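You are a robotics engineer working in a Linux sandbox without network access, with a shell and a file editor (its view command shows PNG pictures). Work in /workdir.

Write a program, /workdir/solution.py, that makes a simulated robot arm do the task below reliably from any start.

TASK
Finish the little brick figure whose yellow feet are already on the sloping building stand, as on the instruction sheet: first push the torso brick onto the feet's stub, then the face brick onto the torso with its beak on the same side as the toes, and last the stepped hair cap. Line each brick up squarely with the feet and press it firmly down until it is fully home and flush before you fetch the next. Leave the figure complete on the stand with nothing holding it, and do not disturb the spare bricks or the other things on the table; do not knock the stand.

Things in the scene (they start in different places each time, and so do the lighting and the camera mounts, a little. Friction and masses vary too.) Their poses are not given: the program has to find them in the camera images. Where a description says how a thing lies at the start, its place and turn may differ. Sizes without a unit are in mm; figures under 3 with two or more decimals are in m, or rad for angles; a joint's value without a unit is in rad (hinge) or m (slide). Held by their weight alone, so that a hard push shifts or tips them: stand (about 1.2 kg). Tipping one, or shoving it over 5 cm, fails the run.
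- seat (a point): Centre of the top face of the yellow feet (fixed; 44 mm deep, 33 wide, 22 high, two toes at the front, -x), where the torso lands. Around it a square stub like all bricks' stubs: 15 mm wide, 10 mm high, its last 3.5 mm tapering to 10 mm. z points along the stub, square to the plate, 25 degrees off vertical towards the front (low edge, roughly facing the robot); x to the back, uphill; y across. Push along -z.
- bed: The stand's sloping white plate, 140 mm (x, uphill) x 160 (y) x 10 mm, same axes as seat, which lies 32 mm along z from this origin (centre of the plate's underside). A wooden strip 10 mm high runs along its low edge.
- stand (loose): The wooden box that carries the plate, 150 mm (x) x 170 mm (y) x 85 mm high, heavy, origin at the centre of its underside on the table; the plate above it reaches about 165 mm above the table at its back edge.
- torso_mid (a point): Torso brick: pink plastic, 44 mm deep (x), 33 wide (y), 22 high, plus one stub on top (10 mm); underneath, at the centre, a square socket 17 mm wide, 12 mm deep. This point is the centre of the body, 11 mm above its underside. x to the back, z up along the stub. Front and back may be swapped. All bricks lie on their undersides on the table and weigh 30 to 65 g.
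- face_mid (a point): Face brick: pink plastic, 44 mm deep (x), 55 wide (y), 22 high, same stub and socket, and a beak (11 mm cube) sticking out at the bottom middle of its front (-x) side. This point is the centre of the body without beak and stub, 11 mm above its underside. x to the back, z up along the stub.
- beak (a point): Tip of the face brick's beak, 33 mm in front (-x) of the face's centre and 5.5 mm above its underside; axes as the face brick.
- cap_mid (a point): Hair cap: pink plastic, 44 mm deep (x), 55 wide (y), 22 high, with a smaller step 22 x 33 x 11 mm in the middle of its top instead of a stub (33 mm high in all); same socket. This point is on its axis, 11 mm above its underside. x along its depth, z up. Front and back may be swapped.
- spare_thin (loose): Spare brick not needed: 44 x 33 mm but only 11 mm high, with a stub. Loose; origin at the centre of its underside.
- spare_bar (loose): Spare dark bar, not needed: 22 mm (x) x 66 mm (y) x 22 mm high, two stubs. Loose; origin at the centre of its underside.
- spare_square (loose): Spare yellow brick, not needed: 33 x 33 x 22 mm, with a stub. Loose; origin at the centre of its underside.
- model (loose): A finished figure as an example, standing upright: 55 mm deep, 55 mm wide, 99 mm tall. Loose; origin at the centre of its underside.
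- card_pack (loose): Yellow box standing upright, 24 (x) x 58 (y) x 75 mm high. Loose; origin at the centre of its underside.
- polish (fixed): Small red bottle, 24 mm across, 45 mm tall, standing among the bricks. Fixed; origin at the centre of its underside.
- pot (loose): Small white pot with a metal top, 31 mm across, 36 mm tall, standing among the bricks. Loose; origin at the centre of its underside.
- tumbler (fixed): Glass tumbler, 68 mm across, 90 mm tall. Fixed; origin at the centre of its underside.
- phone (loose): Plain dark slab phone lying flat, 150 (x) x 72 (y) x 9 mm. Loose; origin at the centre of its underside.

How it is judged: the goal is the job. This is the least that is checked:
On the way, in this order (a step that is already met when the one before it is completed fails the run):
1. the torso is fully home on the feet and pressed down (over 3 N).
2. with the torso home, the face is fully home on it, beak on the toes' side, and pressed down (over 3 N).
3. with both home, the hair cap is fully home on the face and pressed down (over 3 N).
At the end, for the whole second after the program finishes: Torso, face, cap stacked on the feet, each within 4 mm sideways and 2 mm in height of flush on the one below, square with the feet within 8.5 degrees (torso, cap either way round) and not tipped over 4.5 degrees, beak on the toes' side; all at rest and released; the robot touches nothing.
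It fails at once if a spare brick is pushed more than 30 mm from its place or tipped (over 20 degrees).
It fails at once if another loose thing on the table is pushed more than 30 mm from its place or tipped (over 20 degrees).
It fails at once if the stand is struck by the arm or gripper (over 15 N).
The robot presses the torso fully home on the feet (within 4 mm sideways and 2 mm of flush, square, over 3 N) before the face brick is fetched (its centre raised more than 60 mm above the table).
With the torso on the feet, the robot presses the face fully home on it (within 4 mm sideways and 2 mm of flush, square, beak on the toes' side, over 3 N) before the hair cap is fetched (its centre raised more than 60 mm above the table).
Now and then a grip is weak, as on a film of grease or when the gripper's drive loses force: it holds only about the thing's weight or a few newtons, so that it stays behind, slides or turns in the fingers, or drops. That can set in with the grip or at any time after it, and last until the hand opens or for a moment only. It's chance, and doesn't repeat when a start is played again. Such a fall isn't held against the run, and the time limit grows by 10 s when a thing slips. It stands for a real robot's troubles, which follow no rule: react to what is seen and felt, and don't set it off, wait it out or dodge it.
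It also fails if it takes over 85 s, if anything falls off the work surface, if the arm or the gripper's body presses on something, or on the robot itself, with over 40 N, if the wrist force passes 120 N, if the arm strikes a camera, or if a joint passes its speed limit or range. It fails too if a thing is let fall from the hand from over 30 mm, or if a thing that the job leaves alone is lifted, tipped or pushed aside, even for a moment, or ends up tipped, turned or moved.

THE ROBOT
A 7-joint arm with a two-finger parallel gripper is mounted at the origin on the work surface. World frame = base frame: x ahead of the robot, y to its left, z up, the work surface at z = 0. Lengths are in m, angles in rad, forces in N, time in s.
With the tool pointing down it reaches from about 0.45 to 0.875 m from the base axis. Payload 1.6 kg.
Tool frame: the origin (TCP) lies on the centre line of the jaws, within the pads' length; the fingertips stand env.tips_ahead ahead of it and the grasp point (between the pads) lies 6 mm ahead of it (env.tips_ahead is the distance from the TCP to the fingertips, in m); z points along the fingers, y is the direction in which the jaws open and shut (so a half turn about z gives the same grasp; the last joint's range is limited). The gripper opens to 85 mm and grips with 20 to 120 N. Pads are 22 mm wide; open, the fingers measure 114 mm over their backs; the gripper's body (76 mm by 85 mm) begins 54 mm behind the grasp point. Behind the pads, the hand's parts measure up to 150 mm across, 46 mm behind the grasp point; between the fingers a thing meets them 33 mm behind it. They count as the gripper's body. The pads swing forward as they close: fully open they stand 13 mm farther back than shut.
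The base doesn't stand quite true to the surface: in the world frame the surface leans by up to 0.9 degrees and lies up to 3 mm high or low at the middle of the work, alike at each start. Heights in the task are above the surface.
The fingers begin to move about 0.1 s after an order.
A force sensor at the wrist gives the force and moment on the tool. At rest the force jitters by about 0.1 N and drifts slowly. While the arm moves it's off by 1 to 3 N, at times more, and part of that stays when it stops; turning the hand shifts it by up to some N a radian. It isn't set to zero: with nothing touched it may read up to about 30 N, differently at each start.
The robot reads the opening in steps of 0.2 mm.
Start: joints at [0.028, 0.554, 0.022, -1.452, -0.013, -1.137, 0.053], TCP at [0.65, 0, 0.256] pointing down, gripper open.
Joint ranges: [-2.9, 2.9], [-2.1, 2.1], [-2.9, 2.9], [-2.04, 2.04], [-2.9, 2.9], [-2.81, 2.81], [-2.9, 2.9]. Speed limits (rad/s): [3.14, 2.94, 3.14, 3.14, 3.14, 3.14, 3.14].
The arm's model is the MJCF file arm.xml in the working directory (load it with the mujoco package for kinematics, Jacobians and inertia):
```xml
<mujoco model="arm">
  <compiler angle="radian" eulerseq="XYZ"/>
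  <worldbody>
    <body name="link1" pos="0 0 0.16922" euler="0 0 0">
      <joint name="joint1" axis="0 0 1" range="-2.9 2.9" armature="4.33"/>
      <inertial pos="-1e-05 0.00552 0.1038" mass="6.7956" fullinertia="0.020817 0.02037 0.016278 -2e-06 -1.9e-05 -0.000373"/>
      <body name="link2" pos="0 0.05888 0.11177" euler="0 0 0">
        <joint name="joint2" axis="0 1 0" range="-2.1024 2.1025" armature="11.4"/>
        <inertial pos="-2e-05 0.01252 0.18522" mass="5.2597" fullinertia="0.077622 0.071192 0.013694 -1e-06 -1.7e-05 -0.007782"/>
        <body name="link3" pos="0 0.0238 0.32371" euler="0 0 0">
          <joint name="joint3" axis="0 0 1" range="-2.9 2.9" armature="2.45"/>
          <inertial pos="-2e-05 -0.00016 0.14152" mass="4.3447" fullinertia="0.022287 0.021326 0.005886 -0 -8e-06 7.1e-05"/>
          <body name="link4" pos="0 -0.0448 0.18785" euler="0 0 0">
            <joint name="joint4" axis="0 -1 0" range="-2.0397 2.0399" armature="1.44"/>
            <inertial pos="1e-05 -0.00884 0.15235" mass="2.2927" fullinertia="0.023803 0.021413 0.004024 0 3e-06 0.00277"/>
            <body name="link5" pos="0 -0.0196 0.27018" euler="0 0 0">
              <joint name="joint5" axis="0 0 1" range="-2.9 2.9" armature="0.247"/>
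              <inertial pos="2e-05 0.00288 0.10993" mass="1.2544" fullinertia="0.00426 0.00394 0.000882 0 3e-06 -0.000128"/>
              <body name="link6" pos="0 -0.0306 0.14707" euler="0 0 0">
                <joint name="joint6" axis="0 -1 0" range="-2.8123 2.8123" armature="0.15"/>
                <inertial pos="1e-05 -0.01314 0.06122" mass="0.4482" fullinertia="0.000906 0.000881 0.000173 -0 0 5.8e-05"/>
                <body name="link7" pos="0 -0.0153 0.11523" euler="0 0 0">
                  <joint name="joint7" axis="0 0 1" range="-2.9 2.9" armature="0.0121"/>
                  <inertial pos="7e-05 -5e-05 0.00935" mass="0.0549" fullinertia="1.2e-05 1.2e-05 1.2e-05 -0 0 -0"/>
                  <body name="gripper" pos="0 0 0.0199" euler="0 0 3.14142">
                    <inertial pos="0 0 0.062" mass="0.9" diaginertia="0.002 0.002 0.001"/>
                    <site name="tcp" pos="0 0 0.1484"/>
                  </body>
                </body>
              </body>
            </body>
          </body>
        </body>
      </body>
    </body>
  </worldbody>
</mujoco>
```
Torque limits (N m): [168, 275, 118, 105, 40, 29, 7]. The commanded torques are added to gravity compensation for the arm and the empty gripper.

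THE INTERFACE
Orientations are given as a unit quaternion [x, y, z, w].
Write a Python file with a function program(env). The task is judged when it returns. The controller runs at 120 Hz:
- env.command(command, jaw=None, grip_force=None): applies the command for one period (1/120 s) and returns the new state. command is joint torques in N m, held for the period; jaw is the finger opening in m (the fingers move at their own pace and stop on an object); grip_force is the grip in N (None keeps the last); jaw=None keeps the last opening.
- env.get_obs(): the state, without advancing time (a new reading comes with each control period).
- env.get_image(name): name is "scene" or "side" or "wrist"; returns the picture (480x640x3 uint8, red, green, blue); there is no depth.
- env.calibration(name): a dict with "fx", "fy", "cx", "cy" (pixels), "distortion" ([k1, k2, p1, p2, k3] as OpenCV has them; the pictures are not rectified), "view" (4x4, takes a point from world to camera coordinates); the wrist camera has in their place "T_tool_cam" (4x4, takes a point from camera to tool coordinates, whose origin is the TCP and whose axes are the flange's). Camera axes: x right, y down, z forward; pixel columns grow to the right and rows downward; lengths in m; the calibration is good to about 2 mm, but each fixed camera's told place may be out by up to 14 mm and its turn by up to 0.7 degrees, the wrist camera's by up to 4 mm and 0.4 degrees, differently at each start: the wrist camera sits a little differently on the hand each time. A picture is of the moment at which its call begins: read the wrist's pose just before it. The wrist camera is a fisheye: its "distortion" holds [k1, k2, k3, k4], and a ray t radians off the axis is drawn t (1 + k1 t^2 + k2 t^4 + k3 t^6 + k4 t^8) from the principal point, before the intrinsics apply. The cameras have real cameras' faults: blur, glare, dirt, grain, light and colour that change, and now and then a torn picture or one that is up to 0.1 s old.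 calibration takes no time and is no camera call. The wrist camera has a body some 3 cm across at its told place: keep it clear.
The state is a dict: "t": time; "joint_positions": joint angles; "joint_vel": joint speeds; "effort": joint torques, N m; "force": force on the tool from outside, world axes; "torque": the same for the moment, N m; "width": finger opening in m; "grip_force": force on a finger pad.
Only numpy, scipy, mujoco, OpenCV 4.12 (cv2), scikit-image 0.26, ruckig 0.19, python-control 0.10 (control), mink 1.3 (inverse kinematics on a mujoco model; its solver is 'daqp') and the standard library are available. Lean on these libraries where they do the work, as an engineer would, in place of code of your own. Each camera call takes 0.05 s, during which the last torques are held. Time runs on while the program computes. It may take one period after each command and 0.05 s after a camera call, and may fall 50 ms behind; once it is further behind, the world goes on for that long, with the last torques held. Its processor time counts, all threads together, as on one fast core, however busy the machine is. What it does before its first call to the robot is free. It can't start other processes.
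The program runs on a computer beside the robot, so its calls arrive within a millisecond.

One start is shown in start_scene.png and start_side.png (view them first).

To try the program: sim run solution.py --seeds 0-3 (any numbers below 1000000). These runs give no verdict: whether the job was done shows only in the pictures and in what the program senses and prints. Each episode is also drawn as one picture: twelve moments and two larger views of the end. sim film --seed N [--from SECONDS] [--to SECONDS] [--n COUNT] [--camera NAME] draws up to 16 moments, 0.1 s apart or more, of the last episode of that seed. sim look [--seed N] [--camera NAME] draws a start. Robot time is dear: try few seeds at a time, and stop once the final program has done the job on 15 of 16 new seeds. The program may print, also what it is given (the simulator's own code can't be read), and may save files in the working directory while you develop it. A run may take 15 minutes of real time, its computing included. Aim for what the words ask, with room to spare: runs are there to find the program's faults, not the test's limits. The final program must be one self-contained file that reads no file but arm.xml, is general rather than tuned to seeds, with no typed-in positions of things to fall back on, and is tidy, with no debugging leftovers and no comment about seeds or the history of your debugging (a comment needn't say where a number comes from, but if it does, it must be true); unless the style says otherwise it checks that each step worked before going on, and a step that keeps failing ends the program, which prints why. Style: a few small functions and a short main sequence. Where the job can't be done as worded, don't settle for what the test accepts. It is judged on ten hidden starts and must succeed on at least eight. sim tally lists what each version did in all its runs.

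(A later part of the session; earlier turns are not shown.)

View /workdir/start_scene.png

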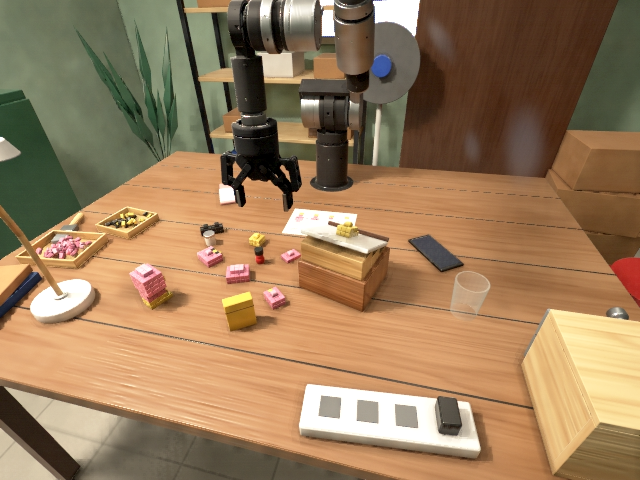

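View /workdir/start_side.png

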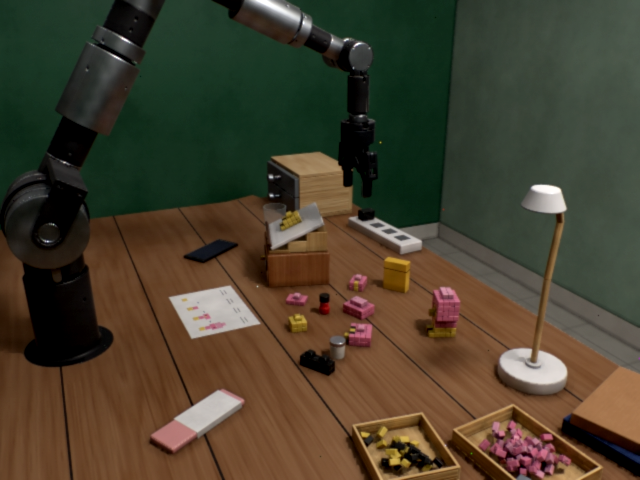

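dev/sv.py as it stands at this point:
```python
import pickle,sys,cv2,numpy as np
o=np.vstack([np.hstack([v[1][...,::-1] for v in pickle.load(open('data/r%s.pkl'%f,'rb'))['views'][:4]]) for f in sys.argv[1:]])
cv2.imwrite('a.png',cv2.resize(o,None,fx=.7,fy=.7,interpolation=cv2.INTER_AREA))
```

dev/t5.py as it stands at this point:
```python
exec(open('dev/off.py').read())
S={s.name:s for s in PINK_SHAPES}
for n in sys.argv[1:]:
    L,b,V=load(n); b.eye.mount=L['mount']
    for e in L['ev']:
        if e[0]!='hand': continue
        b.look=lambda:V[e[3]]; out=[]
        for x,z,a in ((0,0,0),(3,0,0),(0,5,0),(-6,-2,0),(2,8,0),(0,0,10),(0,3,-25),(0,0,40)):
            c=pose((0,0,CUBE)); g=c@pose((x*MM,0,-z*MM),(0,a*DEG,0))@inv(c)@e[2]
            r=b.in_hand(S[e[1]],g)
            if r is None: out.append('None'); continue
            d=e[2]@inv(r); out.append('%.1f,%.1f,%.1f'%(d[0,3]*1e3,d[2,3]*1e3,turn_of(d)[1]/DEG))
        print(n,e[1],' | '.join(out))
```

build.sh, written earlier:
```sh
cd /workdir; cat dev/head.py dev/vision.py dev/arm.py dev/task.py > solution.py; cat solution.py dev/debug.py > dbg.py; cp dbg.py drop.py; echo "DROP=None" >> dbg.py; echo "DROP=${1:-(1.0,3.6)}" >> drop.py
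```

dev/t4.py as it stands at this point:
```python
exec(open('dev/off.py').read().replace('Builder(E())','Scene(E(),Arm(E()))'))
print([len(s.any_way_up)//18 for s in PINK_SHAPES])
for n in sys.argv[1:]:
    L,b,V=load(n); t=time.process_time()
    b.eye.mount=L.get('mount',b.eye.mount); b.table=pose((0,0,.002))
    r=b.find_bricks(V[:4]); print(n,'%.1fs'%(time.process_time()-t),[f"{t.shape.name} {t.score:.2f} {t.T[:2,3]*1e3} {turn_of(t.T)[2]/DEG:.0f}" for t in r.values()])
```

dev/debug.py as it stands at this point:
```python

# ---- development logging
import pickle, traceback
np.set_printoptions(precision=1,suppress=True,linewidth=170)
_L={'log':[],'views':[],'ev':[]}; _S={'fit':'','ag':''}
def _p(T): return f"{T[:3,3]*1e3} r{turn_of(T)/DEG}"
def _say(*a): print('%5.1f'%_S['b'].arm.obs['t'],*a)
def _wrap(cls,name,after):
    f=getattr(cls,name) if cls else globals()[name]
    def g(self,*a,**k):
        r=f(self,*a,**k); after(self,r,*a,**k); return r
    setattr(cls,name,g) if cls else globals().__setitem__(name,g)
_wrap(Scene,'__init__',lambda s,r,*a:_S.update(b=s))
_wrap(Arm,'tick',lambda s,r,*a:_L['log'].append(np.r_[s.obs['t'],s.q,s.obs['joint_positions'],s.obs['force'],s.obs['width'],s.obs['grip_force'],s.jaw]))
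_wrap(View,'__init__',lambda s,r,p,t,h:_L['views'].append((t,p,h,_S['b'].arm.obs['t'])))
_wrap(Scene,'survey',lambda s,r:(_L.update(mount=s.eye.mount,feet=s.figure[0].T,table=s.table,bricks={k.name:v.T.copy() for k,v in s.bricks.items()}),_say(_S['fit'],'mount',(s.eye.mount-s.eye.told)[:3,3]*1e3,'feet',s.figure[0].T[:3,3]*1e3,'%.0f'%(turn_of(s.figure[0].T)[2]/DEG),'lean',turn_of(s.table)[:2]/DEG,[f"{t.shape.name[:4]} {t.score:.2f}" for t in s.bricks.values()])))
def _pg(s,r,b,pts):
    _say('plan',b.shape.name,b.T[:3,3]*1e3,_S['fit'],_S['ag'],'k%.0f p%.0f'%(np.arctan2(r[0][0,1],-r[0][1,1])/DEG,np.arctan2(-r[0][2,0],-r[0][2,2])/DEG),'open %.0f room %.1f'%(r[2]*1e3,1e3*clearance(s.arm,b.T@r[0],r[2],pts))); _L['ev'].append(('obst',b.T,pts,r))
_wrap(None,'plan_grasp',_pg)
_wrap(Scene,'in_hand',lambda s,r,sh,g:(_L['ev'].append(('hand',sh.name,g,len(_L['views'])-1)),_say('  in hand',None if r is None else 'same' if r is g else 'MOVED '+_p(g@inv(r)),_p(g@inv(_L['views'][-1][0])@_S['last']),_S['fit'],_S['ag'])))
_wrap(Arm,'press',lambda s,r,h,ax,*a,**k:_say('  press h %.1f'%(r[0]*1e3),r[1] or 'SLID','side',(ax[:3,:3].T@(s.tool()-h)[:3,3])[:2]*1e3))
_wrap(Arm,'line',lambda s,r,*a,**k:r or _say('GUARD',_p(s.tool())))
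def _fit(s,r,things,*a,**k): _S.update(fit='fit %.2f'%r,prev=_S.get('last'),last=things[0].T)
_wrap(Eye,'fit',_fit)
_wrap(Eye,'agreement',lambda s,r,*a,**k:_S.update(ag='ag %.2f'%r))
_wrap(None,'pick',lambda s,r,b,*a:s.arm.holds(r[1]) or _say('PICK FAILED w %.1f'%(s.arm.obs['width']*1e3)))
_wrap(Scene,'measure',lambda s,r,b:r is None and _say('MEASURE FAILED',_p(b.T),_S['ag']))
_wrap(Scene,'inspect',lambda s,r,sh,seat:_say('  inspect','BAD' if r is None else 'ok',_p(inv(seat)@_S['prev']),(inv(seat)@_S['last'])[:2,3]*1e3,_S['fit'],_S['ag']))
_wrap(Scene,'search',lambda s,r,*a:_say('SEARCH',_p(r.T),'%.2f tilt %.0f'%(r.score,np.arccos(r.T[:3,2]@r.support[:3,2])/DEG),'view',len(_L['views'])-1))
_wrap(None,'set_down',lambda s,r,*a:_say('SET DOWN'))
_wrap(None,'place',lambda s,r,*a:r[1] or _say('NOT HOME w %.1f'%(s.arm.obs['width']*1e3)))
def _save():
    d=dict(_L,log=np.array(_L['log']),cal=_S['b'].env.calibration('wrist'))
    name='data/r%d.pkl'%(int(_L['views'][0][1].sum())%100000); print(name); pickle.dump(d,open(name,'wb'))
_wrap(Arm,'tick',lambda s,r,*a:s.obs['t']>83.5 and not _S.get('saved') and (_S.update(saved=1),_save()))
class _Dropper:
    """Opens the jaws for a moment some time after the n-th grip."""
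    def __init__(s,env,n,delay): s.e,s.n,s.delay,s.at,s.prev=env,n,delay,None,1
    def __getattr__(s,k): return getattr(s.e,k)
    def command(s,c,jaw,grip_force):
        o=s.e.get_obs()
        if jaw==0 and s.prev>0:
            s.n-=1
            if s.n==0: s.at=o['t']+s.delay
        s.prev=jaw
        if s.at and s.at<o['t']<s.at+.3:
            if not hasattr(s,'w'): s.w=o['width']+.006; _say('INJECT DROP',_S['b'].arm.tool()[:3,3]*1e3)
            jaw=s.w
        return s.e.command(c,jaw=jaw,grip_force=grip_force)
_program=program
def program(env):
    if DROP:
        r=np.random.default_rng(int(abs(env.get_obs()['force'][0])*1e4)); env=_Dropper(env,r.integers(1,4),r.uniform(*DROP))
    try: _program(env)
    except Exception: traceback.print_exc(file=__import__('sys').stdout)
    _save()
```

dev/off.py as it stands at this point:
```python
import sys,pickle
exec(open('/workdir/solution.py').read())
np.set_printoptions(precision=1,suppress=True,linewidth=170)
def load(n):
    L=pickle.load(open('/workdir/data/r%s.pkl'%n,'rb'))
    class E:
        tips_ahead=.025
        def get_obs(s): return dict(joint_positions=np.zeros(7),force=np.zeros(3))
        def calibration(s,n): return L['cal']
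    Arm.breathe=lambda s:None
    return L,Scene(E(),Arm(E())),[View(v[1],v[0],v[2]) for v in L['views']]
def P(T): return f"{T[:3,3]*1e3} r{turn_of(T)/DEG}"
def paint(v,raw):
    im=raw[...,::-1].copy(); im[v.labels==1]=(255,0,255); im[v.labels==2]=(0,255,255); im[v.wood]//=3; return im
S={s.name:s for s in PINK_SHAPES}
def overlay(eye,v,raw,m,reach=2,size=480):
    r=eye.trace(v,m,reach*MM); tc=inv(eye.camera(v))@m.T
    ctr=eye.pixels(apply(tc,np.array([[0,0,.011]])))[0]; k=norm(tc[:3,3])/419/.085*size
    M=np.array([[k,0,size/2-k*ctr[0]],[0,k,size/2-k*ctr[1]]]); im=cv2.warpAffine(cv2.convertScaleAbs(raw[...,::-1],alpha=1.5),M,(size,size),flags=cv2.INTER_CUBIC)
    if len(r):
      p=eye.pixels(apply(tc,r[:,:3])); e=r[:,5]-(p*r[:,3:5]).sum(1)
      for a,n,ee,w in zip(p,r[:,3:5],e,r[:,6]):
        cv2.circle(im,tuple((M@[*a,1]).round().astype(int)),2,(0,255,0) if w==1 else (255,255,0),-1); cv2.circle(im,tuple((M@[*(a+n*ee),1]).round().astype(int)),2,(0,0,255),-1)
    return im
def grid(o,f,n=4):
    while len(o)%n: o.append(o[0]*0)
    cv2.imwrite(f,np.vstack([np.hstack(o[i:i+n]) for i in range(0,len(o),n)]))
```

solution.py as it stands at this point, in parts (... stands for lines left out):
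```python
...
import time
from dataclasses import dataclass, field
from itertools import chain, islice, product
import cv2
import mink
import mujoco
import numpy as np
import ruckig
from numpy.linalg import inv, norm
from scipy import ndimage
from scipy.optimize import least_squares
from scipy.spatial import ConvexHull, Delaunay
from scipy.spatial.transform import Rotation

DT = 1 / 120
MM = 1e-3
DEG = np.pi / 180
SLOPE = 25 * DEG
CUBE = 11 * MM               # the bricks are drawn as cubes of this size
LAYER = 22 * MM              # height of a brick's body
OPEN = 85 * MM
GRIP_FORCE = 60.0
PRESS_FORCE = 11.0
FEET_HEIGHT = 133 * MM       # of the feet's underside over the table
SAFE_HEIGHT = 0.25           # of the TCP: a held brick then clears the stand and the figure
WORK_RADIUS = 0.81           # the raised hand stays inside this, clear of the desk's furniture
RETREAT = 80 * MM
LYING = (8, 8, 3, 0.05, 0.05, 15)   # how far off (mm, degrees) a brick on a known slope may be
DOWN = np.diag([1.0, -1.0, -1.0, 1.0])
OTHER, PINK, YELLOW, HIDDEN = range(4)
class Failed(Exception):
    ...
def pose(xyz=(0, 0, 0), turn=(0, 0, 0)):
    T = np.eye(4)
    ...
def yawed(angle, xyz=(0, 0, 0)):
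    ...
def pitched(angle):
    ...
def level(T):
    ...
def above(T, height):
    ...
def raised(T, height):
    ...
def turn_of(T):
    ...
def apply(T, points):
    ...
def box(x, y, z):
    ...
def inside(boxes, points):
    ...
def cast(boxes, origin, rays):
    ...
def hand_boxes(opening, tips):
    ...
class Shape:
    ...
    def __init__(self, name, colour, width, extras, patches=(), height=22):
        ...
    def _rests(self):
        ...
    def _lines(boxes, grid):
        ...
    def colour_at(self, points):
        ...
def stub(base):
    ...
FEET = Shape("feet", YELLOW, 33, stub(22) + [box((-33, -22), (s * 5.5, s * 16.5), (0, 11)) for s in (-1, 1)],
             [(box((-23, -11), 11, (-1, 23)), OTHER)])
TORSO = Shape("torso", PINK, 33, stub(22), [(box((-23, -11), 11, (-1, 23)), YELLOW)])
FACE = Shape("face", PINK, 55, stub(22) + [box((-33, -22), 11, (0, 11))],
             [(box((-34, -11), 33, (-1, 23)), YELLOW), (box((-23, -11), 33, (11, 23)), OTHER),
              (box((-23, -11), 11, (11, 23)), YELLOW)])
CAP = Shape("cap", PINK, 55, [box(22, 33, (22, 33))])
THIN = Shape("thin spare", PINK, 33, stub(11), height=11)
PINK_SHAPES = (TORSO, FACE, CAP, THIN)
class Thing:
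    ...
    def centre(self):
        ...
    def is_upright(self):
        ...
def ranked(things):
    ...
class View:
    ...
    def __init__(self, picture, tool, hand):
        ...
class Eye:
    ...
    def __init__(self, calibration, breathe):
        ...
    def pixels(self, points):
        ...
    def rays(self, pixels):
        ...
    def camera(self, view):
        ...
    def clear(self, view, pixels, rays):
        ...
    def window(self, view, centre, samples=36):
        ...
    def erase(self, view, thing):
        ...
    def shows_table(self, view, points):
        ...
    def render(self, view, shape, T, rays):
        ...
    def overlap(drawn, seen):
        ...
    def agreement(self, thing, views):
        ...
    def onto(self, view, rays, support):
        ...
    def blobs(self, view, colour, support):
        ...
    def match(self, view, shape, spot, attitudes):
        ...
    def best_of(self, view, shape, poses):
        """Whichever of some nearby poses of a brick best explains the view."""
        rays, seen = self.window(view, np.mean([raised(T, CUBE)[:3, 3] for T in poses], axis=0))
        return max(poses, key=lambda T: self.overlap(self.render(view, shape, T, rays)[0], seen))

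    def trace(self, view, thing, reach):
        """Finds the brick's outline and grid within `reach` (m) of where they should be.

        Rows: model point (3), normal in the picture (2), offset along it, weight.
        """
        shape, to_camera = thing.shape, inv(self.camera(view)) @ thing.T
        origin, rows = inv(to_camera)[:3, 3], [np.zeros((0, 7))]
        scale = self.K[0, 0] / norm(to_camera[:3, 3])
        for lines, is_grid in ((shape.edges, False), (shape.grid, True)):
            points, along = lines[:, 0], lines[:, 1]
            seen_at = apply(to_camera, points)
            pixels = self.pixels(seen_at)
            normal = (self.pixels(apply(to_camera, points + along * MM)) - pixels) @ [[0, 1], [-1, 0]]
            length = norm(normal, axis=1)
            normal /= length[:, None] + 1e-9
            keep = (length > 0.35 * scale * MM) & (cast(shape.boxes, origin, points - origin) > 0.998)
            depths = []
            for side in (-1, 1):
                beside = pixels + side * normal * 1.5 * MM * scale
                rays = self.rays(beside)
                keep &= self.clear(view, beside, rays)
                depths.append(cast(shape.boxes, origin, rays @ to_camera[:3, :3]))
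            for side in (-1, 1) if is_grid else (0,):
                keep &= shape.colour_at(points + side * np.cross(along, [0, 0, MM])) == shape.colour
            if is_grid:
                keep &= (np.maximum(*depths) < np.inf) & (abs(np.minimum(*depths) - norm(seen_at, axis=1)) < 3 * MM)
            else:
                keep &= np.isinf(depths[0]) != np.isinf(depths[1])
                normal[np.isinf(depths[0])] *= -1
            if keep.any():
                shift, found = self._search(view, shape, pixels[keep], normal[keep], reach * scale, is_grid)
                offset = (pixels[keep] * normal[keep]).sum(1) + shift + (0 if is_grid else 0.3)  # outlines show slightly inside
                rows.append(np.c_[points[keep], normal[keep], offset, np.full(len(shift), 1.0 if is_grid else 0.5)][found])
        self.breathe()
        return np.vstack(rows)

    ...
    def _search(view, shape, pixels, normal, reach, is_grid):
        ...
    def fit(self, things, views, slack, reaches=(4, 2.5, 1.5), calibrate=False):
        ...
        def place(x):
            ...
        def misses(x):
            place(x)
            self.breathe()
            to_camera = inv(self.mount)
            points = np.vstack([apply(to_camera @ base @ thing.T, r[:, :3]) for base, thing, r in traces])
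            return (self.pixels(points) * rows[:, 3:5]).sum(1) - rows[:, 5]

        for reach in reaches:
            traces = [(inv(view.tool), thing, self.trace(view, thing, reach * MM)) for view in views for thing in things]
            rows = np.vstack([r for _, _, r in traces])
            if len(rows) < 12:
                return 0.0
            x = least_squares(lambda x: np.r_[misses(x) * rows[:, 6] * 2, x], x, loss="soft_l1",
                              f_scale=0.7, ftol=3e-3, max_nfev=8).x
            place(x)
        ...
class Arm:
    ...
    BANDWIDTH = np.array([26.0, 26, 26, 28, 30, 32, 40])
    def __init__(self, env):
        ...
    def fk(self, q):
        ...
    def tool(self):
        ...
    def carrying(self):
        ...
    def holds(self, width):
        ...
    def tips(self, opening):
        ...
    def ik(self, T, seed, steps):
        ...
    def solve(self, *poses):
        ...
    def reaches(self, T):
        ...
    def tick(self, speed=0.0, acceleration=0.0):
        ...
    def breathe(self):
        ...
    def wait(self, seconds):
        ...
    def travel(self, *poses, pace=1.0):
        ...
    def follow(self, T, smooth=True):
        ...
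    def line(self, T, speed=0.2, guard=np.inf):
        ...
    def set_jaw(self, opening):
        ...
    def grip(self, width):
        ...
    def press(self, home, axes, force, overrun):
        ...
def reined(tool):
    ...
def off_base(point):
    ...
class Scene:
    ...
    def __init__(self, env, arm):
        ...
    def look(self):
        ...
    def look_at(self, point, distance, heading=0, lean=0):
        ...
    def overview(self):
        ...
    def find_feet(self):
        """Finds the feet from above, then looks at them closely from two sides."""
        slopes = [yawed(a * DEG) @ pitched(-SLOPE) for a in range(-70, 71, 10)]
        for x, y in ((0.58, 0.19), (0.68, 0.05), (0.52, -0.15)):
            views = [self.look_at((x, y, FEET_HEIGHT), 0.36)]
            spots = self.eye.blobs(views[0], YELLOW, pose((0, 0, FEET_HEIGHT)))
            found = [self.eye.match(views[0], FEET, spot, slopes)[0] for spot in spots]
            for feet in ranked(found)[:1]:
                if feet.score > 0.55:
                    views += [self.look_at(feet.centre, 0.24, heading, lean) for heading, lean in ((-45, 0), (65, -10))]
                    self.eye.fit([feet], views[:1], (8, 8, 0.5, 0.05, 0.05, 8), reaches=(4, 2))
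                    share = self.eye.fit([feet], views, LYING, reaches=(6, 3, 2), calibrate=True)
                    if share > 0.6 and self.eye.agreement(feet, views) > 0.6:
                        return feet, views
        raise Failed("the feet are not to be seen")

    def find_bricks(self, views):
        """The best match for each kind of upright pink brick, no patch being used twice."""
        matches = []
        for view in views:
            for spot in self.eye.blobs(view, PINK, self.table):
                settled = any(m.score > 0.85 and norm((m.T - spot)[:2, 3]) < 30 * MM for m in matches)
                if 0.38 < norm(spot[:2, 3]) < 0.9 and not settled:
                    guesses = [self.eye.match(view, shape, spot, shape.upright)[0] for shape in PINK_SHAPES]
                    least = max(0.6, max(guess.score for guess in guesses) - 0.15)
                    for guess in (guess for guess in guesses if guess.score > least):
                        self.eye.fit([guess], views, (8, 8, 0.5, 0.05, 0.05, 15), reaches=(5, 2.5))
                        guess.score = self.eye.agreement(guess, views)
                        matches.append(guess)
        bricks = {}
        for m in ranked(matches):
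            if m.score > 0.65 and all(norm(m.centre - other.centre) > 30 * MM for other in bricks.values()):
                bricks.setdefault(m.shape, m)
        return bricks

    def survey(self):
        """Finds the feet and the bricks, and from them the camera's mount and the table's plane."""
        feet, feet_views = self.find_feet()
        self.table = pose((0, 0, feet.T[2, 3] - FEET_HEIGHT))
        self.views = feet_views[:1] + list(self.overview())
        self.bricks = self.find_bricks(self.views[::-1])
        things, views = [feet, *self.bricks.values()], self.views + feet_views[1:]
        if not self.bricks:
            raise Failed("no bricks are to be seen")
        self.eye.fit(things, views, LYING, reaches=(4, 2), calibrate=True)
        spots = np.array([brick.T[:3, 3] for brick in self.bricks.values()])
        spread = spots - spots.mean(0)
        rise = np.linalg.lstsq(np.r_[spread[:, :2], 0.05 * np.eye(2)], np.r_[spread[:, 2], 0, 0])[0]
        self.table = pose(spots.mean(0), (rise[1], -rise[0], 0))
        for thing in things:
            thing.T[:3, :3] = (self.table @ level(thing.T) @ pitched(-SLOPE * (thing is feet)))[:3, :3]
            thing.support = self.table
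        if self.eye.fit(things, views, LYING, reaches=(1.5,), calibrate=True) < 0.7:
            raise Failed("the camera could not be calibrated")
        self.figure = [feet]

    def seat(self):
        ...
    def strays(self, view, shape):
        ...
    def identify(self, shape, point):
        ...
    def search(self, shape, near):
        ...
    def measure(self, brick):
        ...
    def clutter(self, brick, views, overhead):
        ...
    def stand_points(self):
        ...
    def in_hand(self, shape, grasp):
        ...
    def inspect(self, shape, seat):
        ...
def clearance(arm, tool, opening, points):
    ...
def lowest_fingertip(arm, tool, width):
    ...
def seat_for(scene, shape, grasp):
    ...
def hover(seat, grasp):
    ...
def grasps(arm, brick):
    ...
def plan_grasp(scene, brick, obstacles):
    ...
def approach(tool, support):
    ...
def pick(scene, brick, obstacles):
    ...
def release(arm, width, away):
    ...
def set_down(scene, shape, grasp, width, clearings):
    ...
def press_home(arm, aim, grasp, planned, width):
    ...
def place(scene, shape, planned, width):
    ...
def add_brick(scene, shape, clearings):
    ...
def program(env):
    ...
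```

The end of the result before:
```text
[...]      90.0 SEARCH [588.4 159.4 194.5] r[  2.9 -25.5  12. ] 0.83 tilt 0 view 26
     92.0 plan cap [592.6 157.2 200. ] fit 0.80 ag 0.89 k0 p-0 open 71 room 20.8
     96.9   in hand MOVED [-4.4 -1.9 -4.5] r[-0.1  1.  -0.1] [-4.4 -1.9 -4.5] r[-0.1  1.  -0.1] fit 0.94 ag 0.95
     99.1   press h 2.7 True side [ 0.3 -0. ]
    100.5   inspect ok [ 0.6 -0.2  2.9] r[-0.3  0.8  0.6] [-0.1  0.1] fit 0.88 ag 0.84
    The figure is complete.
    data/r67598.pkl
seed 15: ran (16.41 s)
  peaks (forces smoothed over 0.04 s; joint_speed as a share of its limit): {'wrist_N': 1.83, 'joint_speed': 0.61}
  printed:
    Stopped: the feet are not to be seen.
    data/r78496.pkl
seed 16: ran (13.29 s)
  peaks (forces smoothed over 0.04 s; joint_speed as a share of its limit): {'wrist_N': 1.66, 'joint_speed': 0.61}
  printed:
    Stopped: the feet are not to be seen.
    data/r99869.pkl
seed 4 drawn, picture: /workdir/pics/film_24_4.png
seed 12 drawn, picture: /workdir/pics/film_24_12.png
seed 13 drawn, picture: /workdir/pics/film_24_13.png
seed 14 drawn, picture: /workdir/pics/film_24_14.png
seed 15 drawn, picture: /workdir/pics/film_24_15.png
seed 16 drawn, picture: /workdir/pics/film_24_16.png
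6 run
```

```bash
cd /workdir; python - <<'E'
exec(open('/workdir/dev/ed.py').read())
sub('vision','''            x = least_squares(lambda x: np.r_[misses(x) * rows[:, 6] * 2, x], x, loss="soft_l1",
                              f_scale=0.7, ftol=3e-3, max_nfev=8).x
''','''            x = x + least_squares(lambda step: np.r_[misses(x + step) * rows[:, 6] * 2, x + step], np.zeros(len(x)),
                                  loss="soft_l1", f_scale=0.7, ftol=3e-3, max_nfev=8).x
''')
E
sh dev/build.sh; cat > dev/t8.py <<'E'
exec(open('dev/off.py').read())
for n in sys.argv[1:]:
    L,b,V=load(n); t=time.process_time()
    if n=='89262': V=V[:3]+V[6:]
    it=iter(V); b.look_at=lambda *a:next(it); log=[]
    f0,a0=b.eye.fit,b.eye.agreement
    def fit(*a,**k):
        r=f0(*a,**k)
        if k.get('calibrate'): log.append('f%.2f %s'%(r,(b.eye.mount-b.eye.told)[:3,3]*1e3))
        return r
    def ag(t,v):
        r=a0(t,v)
        if t.shape is FEET: log.append('ag%.2f'%r)
        return r
    b.eye.fit,b.eye.agreement=fit,ag
    try: b.survey()
    except (Failed,StopIteration) as e: print(n,'FAIL',e,*log); continue
    print(n,'%.1fs'%(time.process_time()-t),*log,'feet',b.figure[0].T[:3,3]*1e3,'lean',turn_of(b.table)[:2]/DEG,[f"{t.shape.name[:4]} {t.score:.2f}" for t in b.bricks.values()])
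E
python dev/t8.py 55390 17726 29772 2390 97537 56542 89262 4096 67598 78496 99869;  python dev/sv.py 89262 4096 67598 78496 99869
```

View /workdir/a.png

```text
55390 3.4s f0.86 [-1.6  0.  -1.3] ag0.93 f0.88 [ 1.1  0.9 -2.8] f0.91 [ 1.   0.7 -2.3] feet [527.2 159.  135.9] lean [-0.3 -0.4] ['cap 0.87', 'thin 0.85', 'tors 0.82', 'face 0.72']
17726 2.3s f0.92 [ 3.1  0.8 -1.5] ag0.95 f0.95 [ 3.5  1.  -0.4] f0.96 [ 3.3  1.  -0.4] feet [583.3 217.3 132.7] lean [-0.2 -0.2] ['thin 0.92', 'cap 0.92', 'tors 0.89', 'face 0.84']
29772 3.8s f0.88 [ 4.4  6.8 -1.2] ag0.85 f0.87 [ 4.1  7.1 -0.2] f0.83 [3.8 7.6 0.6] feet [526.2 257.9 127.6] lean [2.6 0.8] ['tors 0.82', 'cap 0.82', 'face 0.79', 'thin 0.65']
2390 2.9s f0.93 [ 0.9 -0.7 -0.5] ag0.93 f0.93 [1.4 0.6 2. ] f0.93 [1.3 0.6 1.9] feet [511.8 222.5 134.2] lean [ 0.  -0.5] ['cap 0.93', 'thin 0.89', 'face 0.85', 'tors 0.83']
97537 2.9s f0.92 [ 1.6 -4.9  2.3] ag0.87 f0.95 [ 1.6 -2.8  2.7] f0.96 [ 1.5 -2.7  2.5] feet [643.9 256.9 134.5] lean [ 0.  -0.5] ['cap 0.89', 'thin 0.87', 'face 0.85', 'tors 0.85']
56542 2.5s f0.96 [ 1.1 -2.9 -0.8] ag0.93 f0.96 [ 0.2 -1.  -2.2] f0.97 [ 0.1 -1.  -2.3] feet [679.  210.9 134.8] lean [ 0.  -0.6] ['thin 0.92', 'cap 0.91', 'face 0.86', 'tors 0.75']
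89262 1.7s f0.86 [0.4 0.6 1. ] ag0.93 f0.94 [-0.3 -1.5  2.1] f0.94 [-0.5 -1.5  2.3] feet [636.4 133.  135.9] lean [ 0.3 -0.6] ['cap 0.93', 'thin 0.93', 'face 0.88', 'tors 0.86']
4096 2.1s f0.94 [ 2.7 -2.7  2.1] ag0.93 f0.95 [ 1.6 -2.7  2.8] f0.95 [ 1.5 -2.6  2.8] feet [639.  194.9 134.4] lean [ 0.  -0.4] ['cap 0.94', 'thin 0.94', 'face 0.91', 'tors 0.89']
67598 2.8s f0.92 [ 3.2 -1.5  1. ] ag0.94 f0.94 [ 2.5 -2.4  1.6] f0.95 [ 2.4 -2.3  1.5] feet [623.7 165.6 136. ] lean [ 0.1 -0.6] ['cap 0.93', 'thin 0.90', 'tors 0.89', 'face 0.80']
78496 3.2s f0.92 [0.9 2.9 2.1] ag0.89 f0.93 [-0.5  2.1  2. ] f0.92 [-0.7  2.2  1.8] feet [655.2 156.3 136.8] lean [ 0.2 -1.4] ['cap 0.91', 'tors 0.88', 'face 0.88', 'thin 0.85']
99869 2.0s f0.88 [ 2.7 -2.2  0.8] ag0.93 f0.90 [ 2.1 -1.7  1.1] f0.88 [ 0.9 -1.2  0.7] feet [561.1 315.8 134. ] lean [ 0.2 -1.5] ['tors 0.90', 'thin 0.89', 'cap 0.89', 'face 0.86']
```

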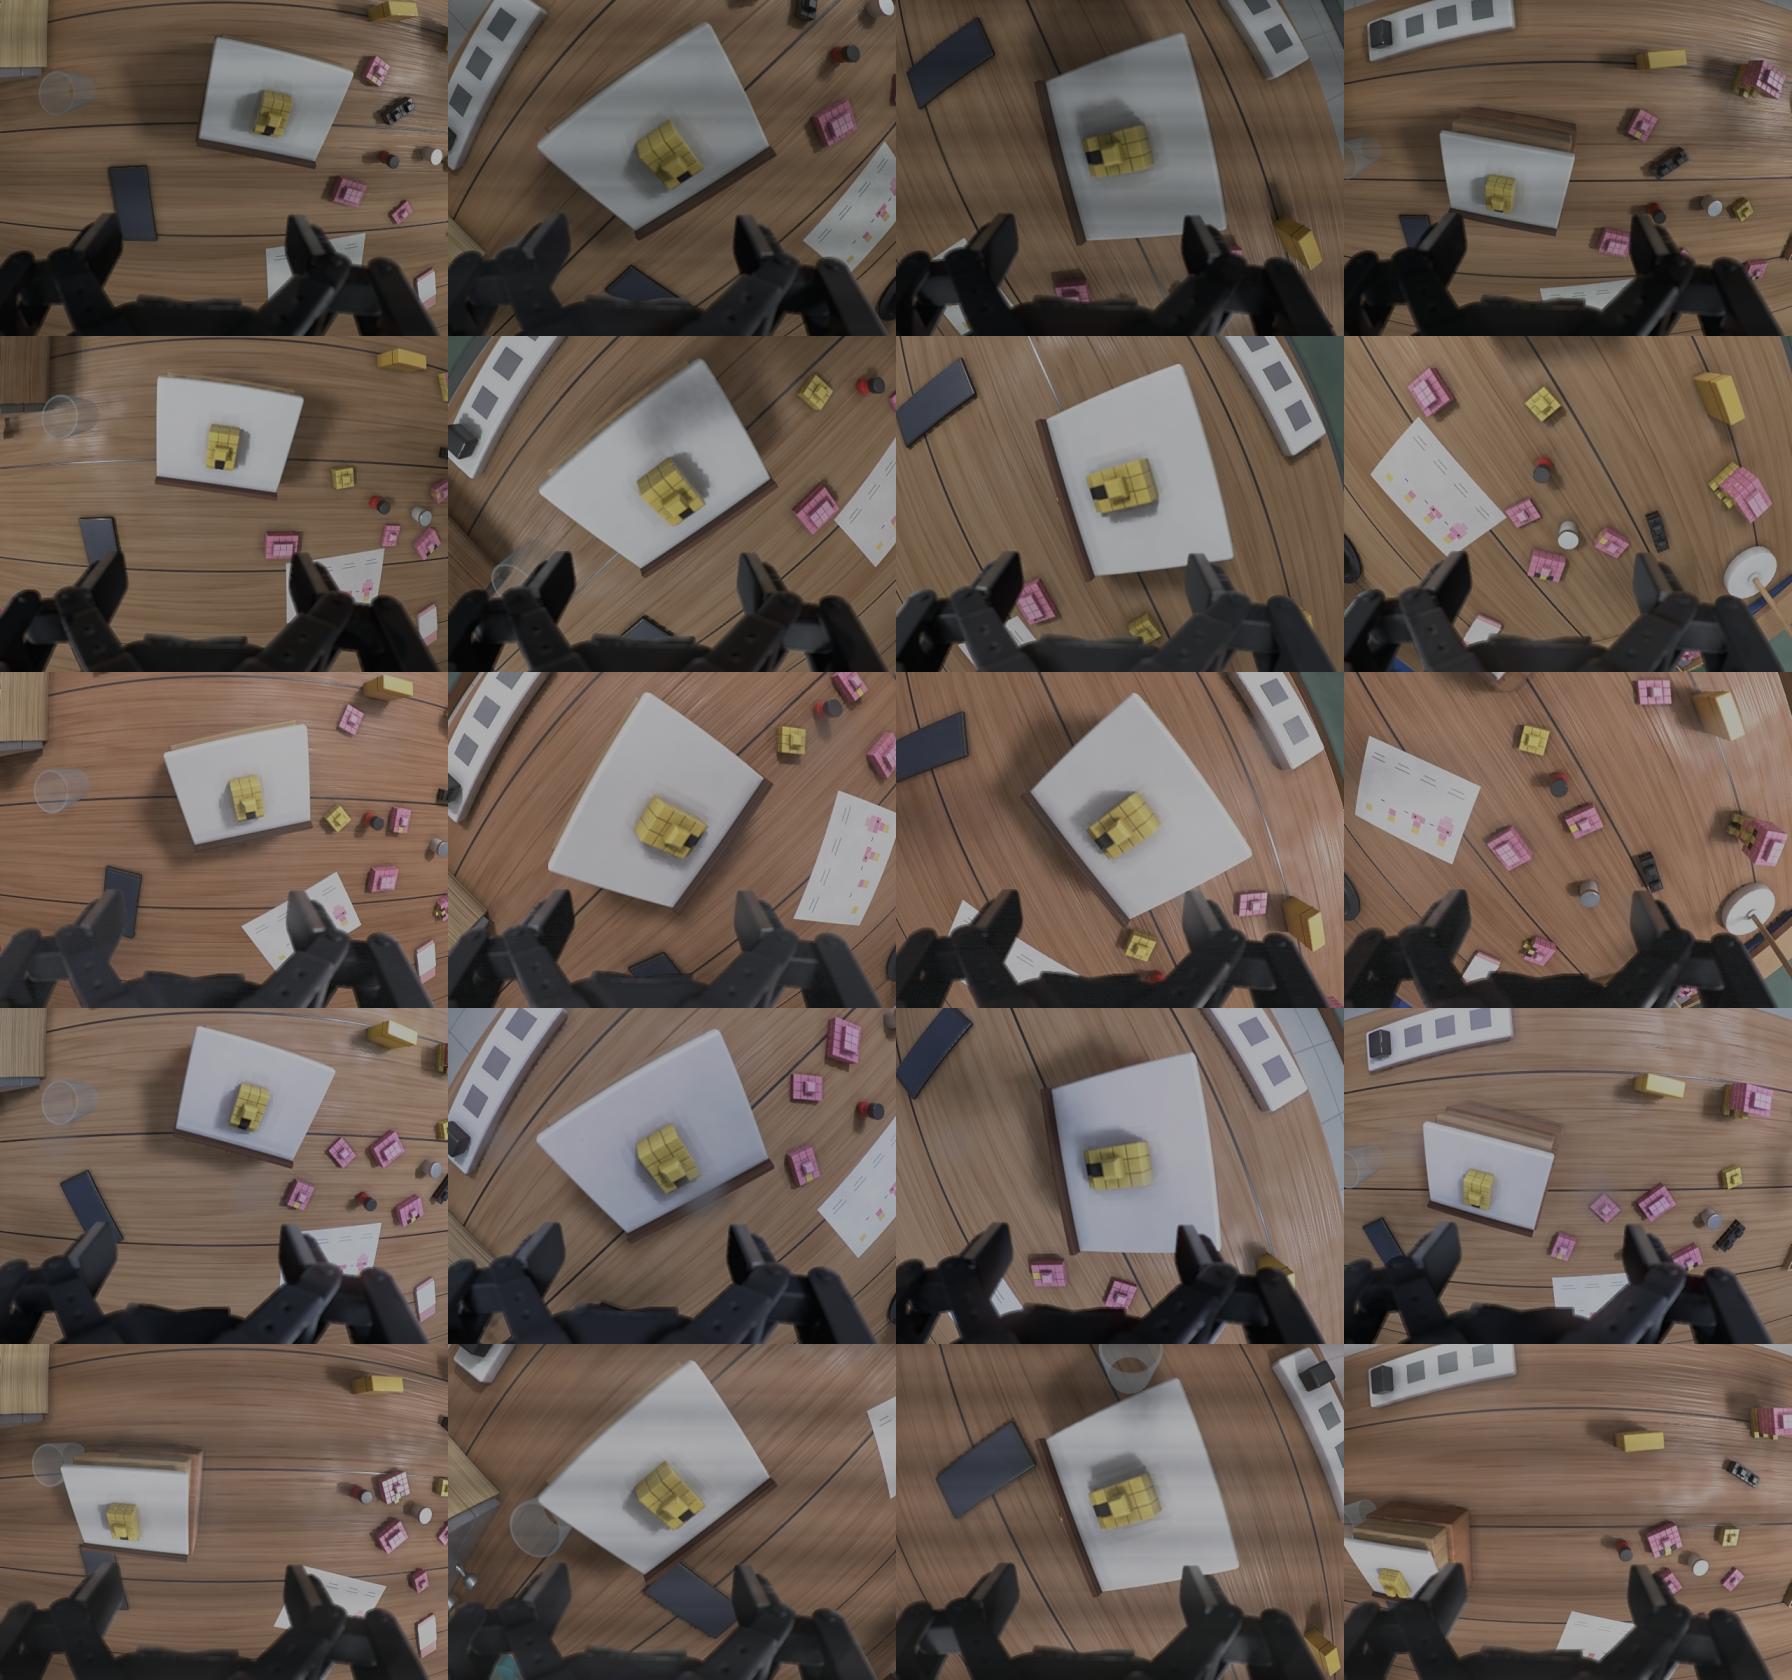

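```bash
cd /workdir; python - <<'E'
exec(open('/workdir/dev/ed.py').read())
sub('vision','''            x = x + least_squares(lambda step: np.r_[misses(x + step) * rows[:, 6] * 2, x + step], np.zeros(len(x)),
                                  loss="soft_l1", f_scale=0.7, ftol=3e-3, max_nfev=8).x
            place(x)
        return np.mean(abs(misses(x)) * rows[:, 6] < 0.6)''','''            x = self._robust_step(misses, x)
        return np.mean(abs(misses(x)) < 1.2)

    def _robust_step(self, misses, x):
        """One Gauss-Newton step that discounts outliers; x is in standard deviations about zero."""
        J, r = approx_fprime(x, misses, 1e-4), misses(x)
        step, weights = np.zeros(len(x)), np.ones(len(r))
        for scale in np.geomspace(8, 1, 12):
            step = -np.linalg.solve((J.T * weights) @ J + np.eye(len(x)), J.T @ (weights * r) + x)
            weights = 1 / (1 + ((r + J @ step) / scale) ** 2)
            self.breathe()
        return x + step''')
sub('vision',"return (self.pixels(points) * rows[:, 3:5]).sum(1) - rows[:, 5]","return ((self.pixels(points) * rows[:, 3:5]).sum(1) - rows[:, 5]) / rows[:, 6]")
sub('vision',"np.full(len(shift), 1.0 if is_grid else 0.5)","np.full(len(shift), 0.5 if is_grid else 1.0)")
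sub('vision',"offset along it, weight.","offset along it, its error in pixels.\n        The grid repeats, so it is used only when the reach is short.")
sub('vision',"for lines, is_grid in ((shape.edges, False), (shape.grid, True)):","for lines, is_grid in [(shape.edges, False)] + [(shape.grid, True)] * (reach < 4.5 * MM):")
sub('vision',"        step, weights = np.zeros(len(x)), np.ones(len(r))\n","        weights = np.ones(len(r))\n")
sub('vision',"if len(rows) < 12:","if len(rows) < 8:")
sub('head','import least_squares','import approx_fprime')
sub('task','reaches=(6, 3, 2), calibrate','reaches=(11, 6, 3, 2), calibrate')
sub('task','reaches=(5, 2.5))','reaches=(6, 3))')
sub('task','reaches=(4, 2), calibrate','reaches=(6, 3, 2), calibrate')
sub('task','((-45, 0), (65, -10))','((-45, 15), (65, -10))')
sub('off',"if w==1 else","if w==.5 else")
E
sh dev/build.sh; python dev/t8.py 55390 17726 29772 2390 97537 56542 89262 4096 67598 78496 99869; python dev/t5.py 64762 54906 2390 97537
```

```text
55390 2.4s f0.86 [-0.4  1.6 -1.7] ag0.93 f0.92 [0.3 0.7 1.3] f0.95 [0.2 0.6 1.5] feet [527.2 159.2 134.3] lean [ 0.1 -0.5] ['thin 0.90', 'cap 0.89', 'tors 0.85', 'face 0.79']
17726 2.0s f0.92 [ 3.1  0.9 -1.2] ag0.95 f0.95 [ 3.4  1.  -0.3] f0.96 [ 3.3  1.  -0.4] feet [583.3 217.3 132.7] lean [-0.2 -0.2] ['thin 0.91', 'cap 0.91', 'tors 0.88', 'face 0.84']
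29772 2.7s f0.88 [ 4.2  3.6 -2.2] ag0.87 f0.92 [ 4.  -0.6 -0.3] f0.90 [ 3.6 -0.7 -0.8] feet [532.5 258.6 133.6] lean [ 1.1 -4. ] ['cap 0.85', 'thin 0.83', 'face 0.78', 'tors 0.78']
2390 2.6s f0.90 [ 1.  -0.8 -0.7] ag0.94 f0.93 [1.4 0.6 2. ] f0.93 [1.3 0.6 1.9] feet [511.8 222.5 134.2] lean [ 0.  -0.5] ['cap 0.91', 'thin 0.89', 'tors 0.86', 'face 0.83']
97537 2.6s f0.86 [ 1.9 -4.5  2.3] ag0.87 f0.94 [ 1.6 -2.8  2.8] f0.96 [ 1.5 -2.7  2.5] feet [643.9 256.9 134.6] lean [ 0.  -0.5] ['cap 0.89', 'thin 0.88', 'face 0.85', 'tors 0.82']
56542 2.2s f0.95 [ 1.3 -2.5 -0.3] ag0.93 f0.95 [ 0.2 -1.  -2.2] f0.97 [ 0.  -1.  -2.3] feet [679.  210.9 134.9] lean [-0.  -0.6] ['cap 0.93', 'thin 0.91', 'face 0.85', 'tors 0.76']
89262 1.3s f0.87 [0.5 0.4 1.1] ag0.93 f0.93 [-0.4 -1.6  2.6] f0.93 [-0.5 -1.5  2.5] feet [636.4 133.  135.8] lean [ 0.3 -0.6] ['cap 0.93', 'thin 0.93', 'face 0.88', 'tors 0.80']
4096 1.8s f0.91 [ 2.7 -2.5  2.1] ag0.93 f0.93 [ 1.4 -2.6  2.8] f0.94 [ 1.4 -2.6  2.8] feet [639.1 194.8 134.8] lean [-0.  -0.4] ['cap 0.95', 'thin 0.94', 'face 0.91', 'tors 0.88']
67598 2.1s f0.93 [ 3.3 -1.4  0.8] ag0.93 f0.94 [ 2.5 -2.4  1.6] f0.95 [ 2.4 -2.3  1.5] feet [623.8 165.6 136. ] lean [ 0.1 -0.6] ['cap 0.93', 'tors 0.89', 'thin 0.85', 'face 0.81']
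78496 2.6s f0.91 [1.  2.8 1.8] ag0.89 f0.90 [-0.6  2.   2.5] f0.90 [-0.8  2.2  2.2] feet [655.2 156.3 136.4] lean [-0.  -1.3] ['cap 0.90', 'tors 0.89', 'face 0.88', 'thin 0.84']
99869 1.4s f0.88 [ 2.8 -2.1  0.9] ag0.93 f0.89 [ 2.  -1.7  1.8] f0.86 [ 1.2 -1.3  1.3] feet [561.1 315.8 133.5] lean [-0.1 -1.4] ['thin 0.91', 'tors 0.90', 'cap 0.88', 'face 0.84']
64762 torso 0.0,0.0,0.0 | -0.4,-0.7,0.3 | -0.0,-0.1,-0.1 | -1.2,-2.1,0.4 | -0.8,-1.1,1.1 | 0.1,-0.4,-0.7 | -3.4,3.7,25.0 | -0.3,-0.6,0.3
64762 face 0.0,0.0,0.0 | -0.2,-0.6,1.1 | -0.2,-0.6,0.9 | -0.2,-0.6,1.3 | -0.1,-0.5,1.2 | -0.2,-0.8,1.0 | -0.2,-0.4,1.4 | -0.2,-0.5,1.3
64762 cap 0.0,0.0,0.0 | 0.3,-0.1,0.6 | 0.3,-0.2,0.6 | 2.8,0.4,3.8 | 0.2,-0.2,0.7 | 0.2,-0.2,0.5 | 0.4,-0.1,0.4 | 0.2,-0.2,0.5
54906 torso 0.0,0.0,0.0 | -0.4,-1.2,0.4 | -0.5,-1.4,0.3 | -0.3,-0.9,0.7 | -0.3,-0.9,0.7 | -0.2,-0.9,0.4 | -3.4,3.7,25.0 | -0.3,-0.8,0.8
54906 face 0.0,0.0,0.0 | -0.5,-1.5,0.2 | -0.3,-1.1,0.2 | -0.3,-1.0,0.2 | -0.3,-1.1,0.3 | -0.3,-1.0,0.2 | -0.3,-1.0,0.3 | -0.3,-1.0,0.4
54906 cap 0.0,0.0,0.0 | -0.2,-0.4,1.0 | -0.1,-0.2,1.0 | -0.1,-0.2,1.1 | -0.4,-0.8,0.6 | -0.5,-1.0,0.9 | -4.6,4.5,31.5 | -0.1,-0.2,1.0
2390 torso 0.0,-0.0,0.0 | -0.1,-0.7,-2.5 | 0.3,-0.3,-3.0 | -0.3,-0.9,-2.4 | -0.0,-0.7,-2.8 | 0.1,-0.7,-3.2 | -2.0,-1.9,2.7 | 0.1,-0.6,-2.8
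2390 face 0.0,-0.0,0.0 | -1.1,-1.1,0.8 | -0.7,-0.1,-2.7 | -1.4,-1.2,1.2 | -1.4,-1.2,1.2 | -0.8,-0.9,0.7 | -1.3,-1.1,1.2 | -1.3,-1.1,1.2
2390 cap 0.0,-0.0,0.0 | -1.0,-1.3,-0.2 | -0.7,-0.9,-0.2 | -1.0,-1.3,-0.1 | -7.1,8.5,63.0 | -0.9,-1.2,-0.3 | -3.4,3.7,25.0 | -0.8,-1.1,-0.4
97537 torso 0.0,0.0,0.0 | -0.7,-1.3,-2.8 | -1.0,-1.2,1.1 | -1.1,-1.4,1.3 | -0.5,-0.8,-1.5 | -0.1,-0.8,-5.3 | -0.9,-1.1,0.2 | -1.1,-1.5,1.2
97537 face 0.0,0.0,0.0 | -0.0,-1.0,2.1 | -0.3,-1.5,1.5 | 0.2,-0.9,1.6 | 0.2,-0.7,1.4 | 0.1,-1.0,1.4 | 0.2,-0.9,1.4 | 0.1,-0.8,2.1
97537 cap 0.0,-0.0,0.0 | -0.2,-0.7,-2.5 | -0.1,-0.5,-2.3 | -0.2,-0.7,-2.4 | -5.0,9.9,61.4 | 0.0,-0.6,-2.8 | -4.1,-0.2,19.4 | -4.0,0.5,23.7
```

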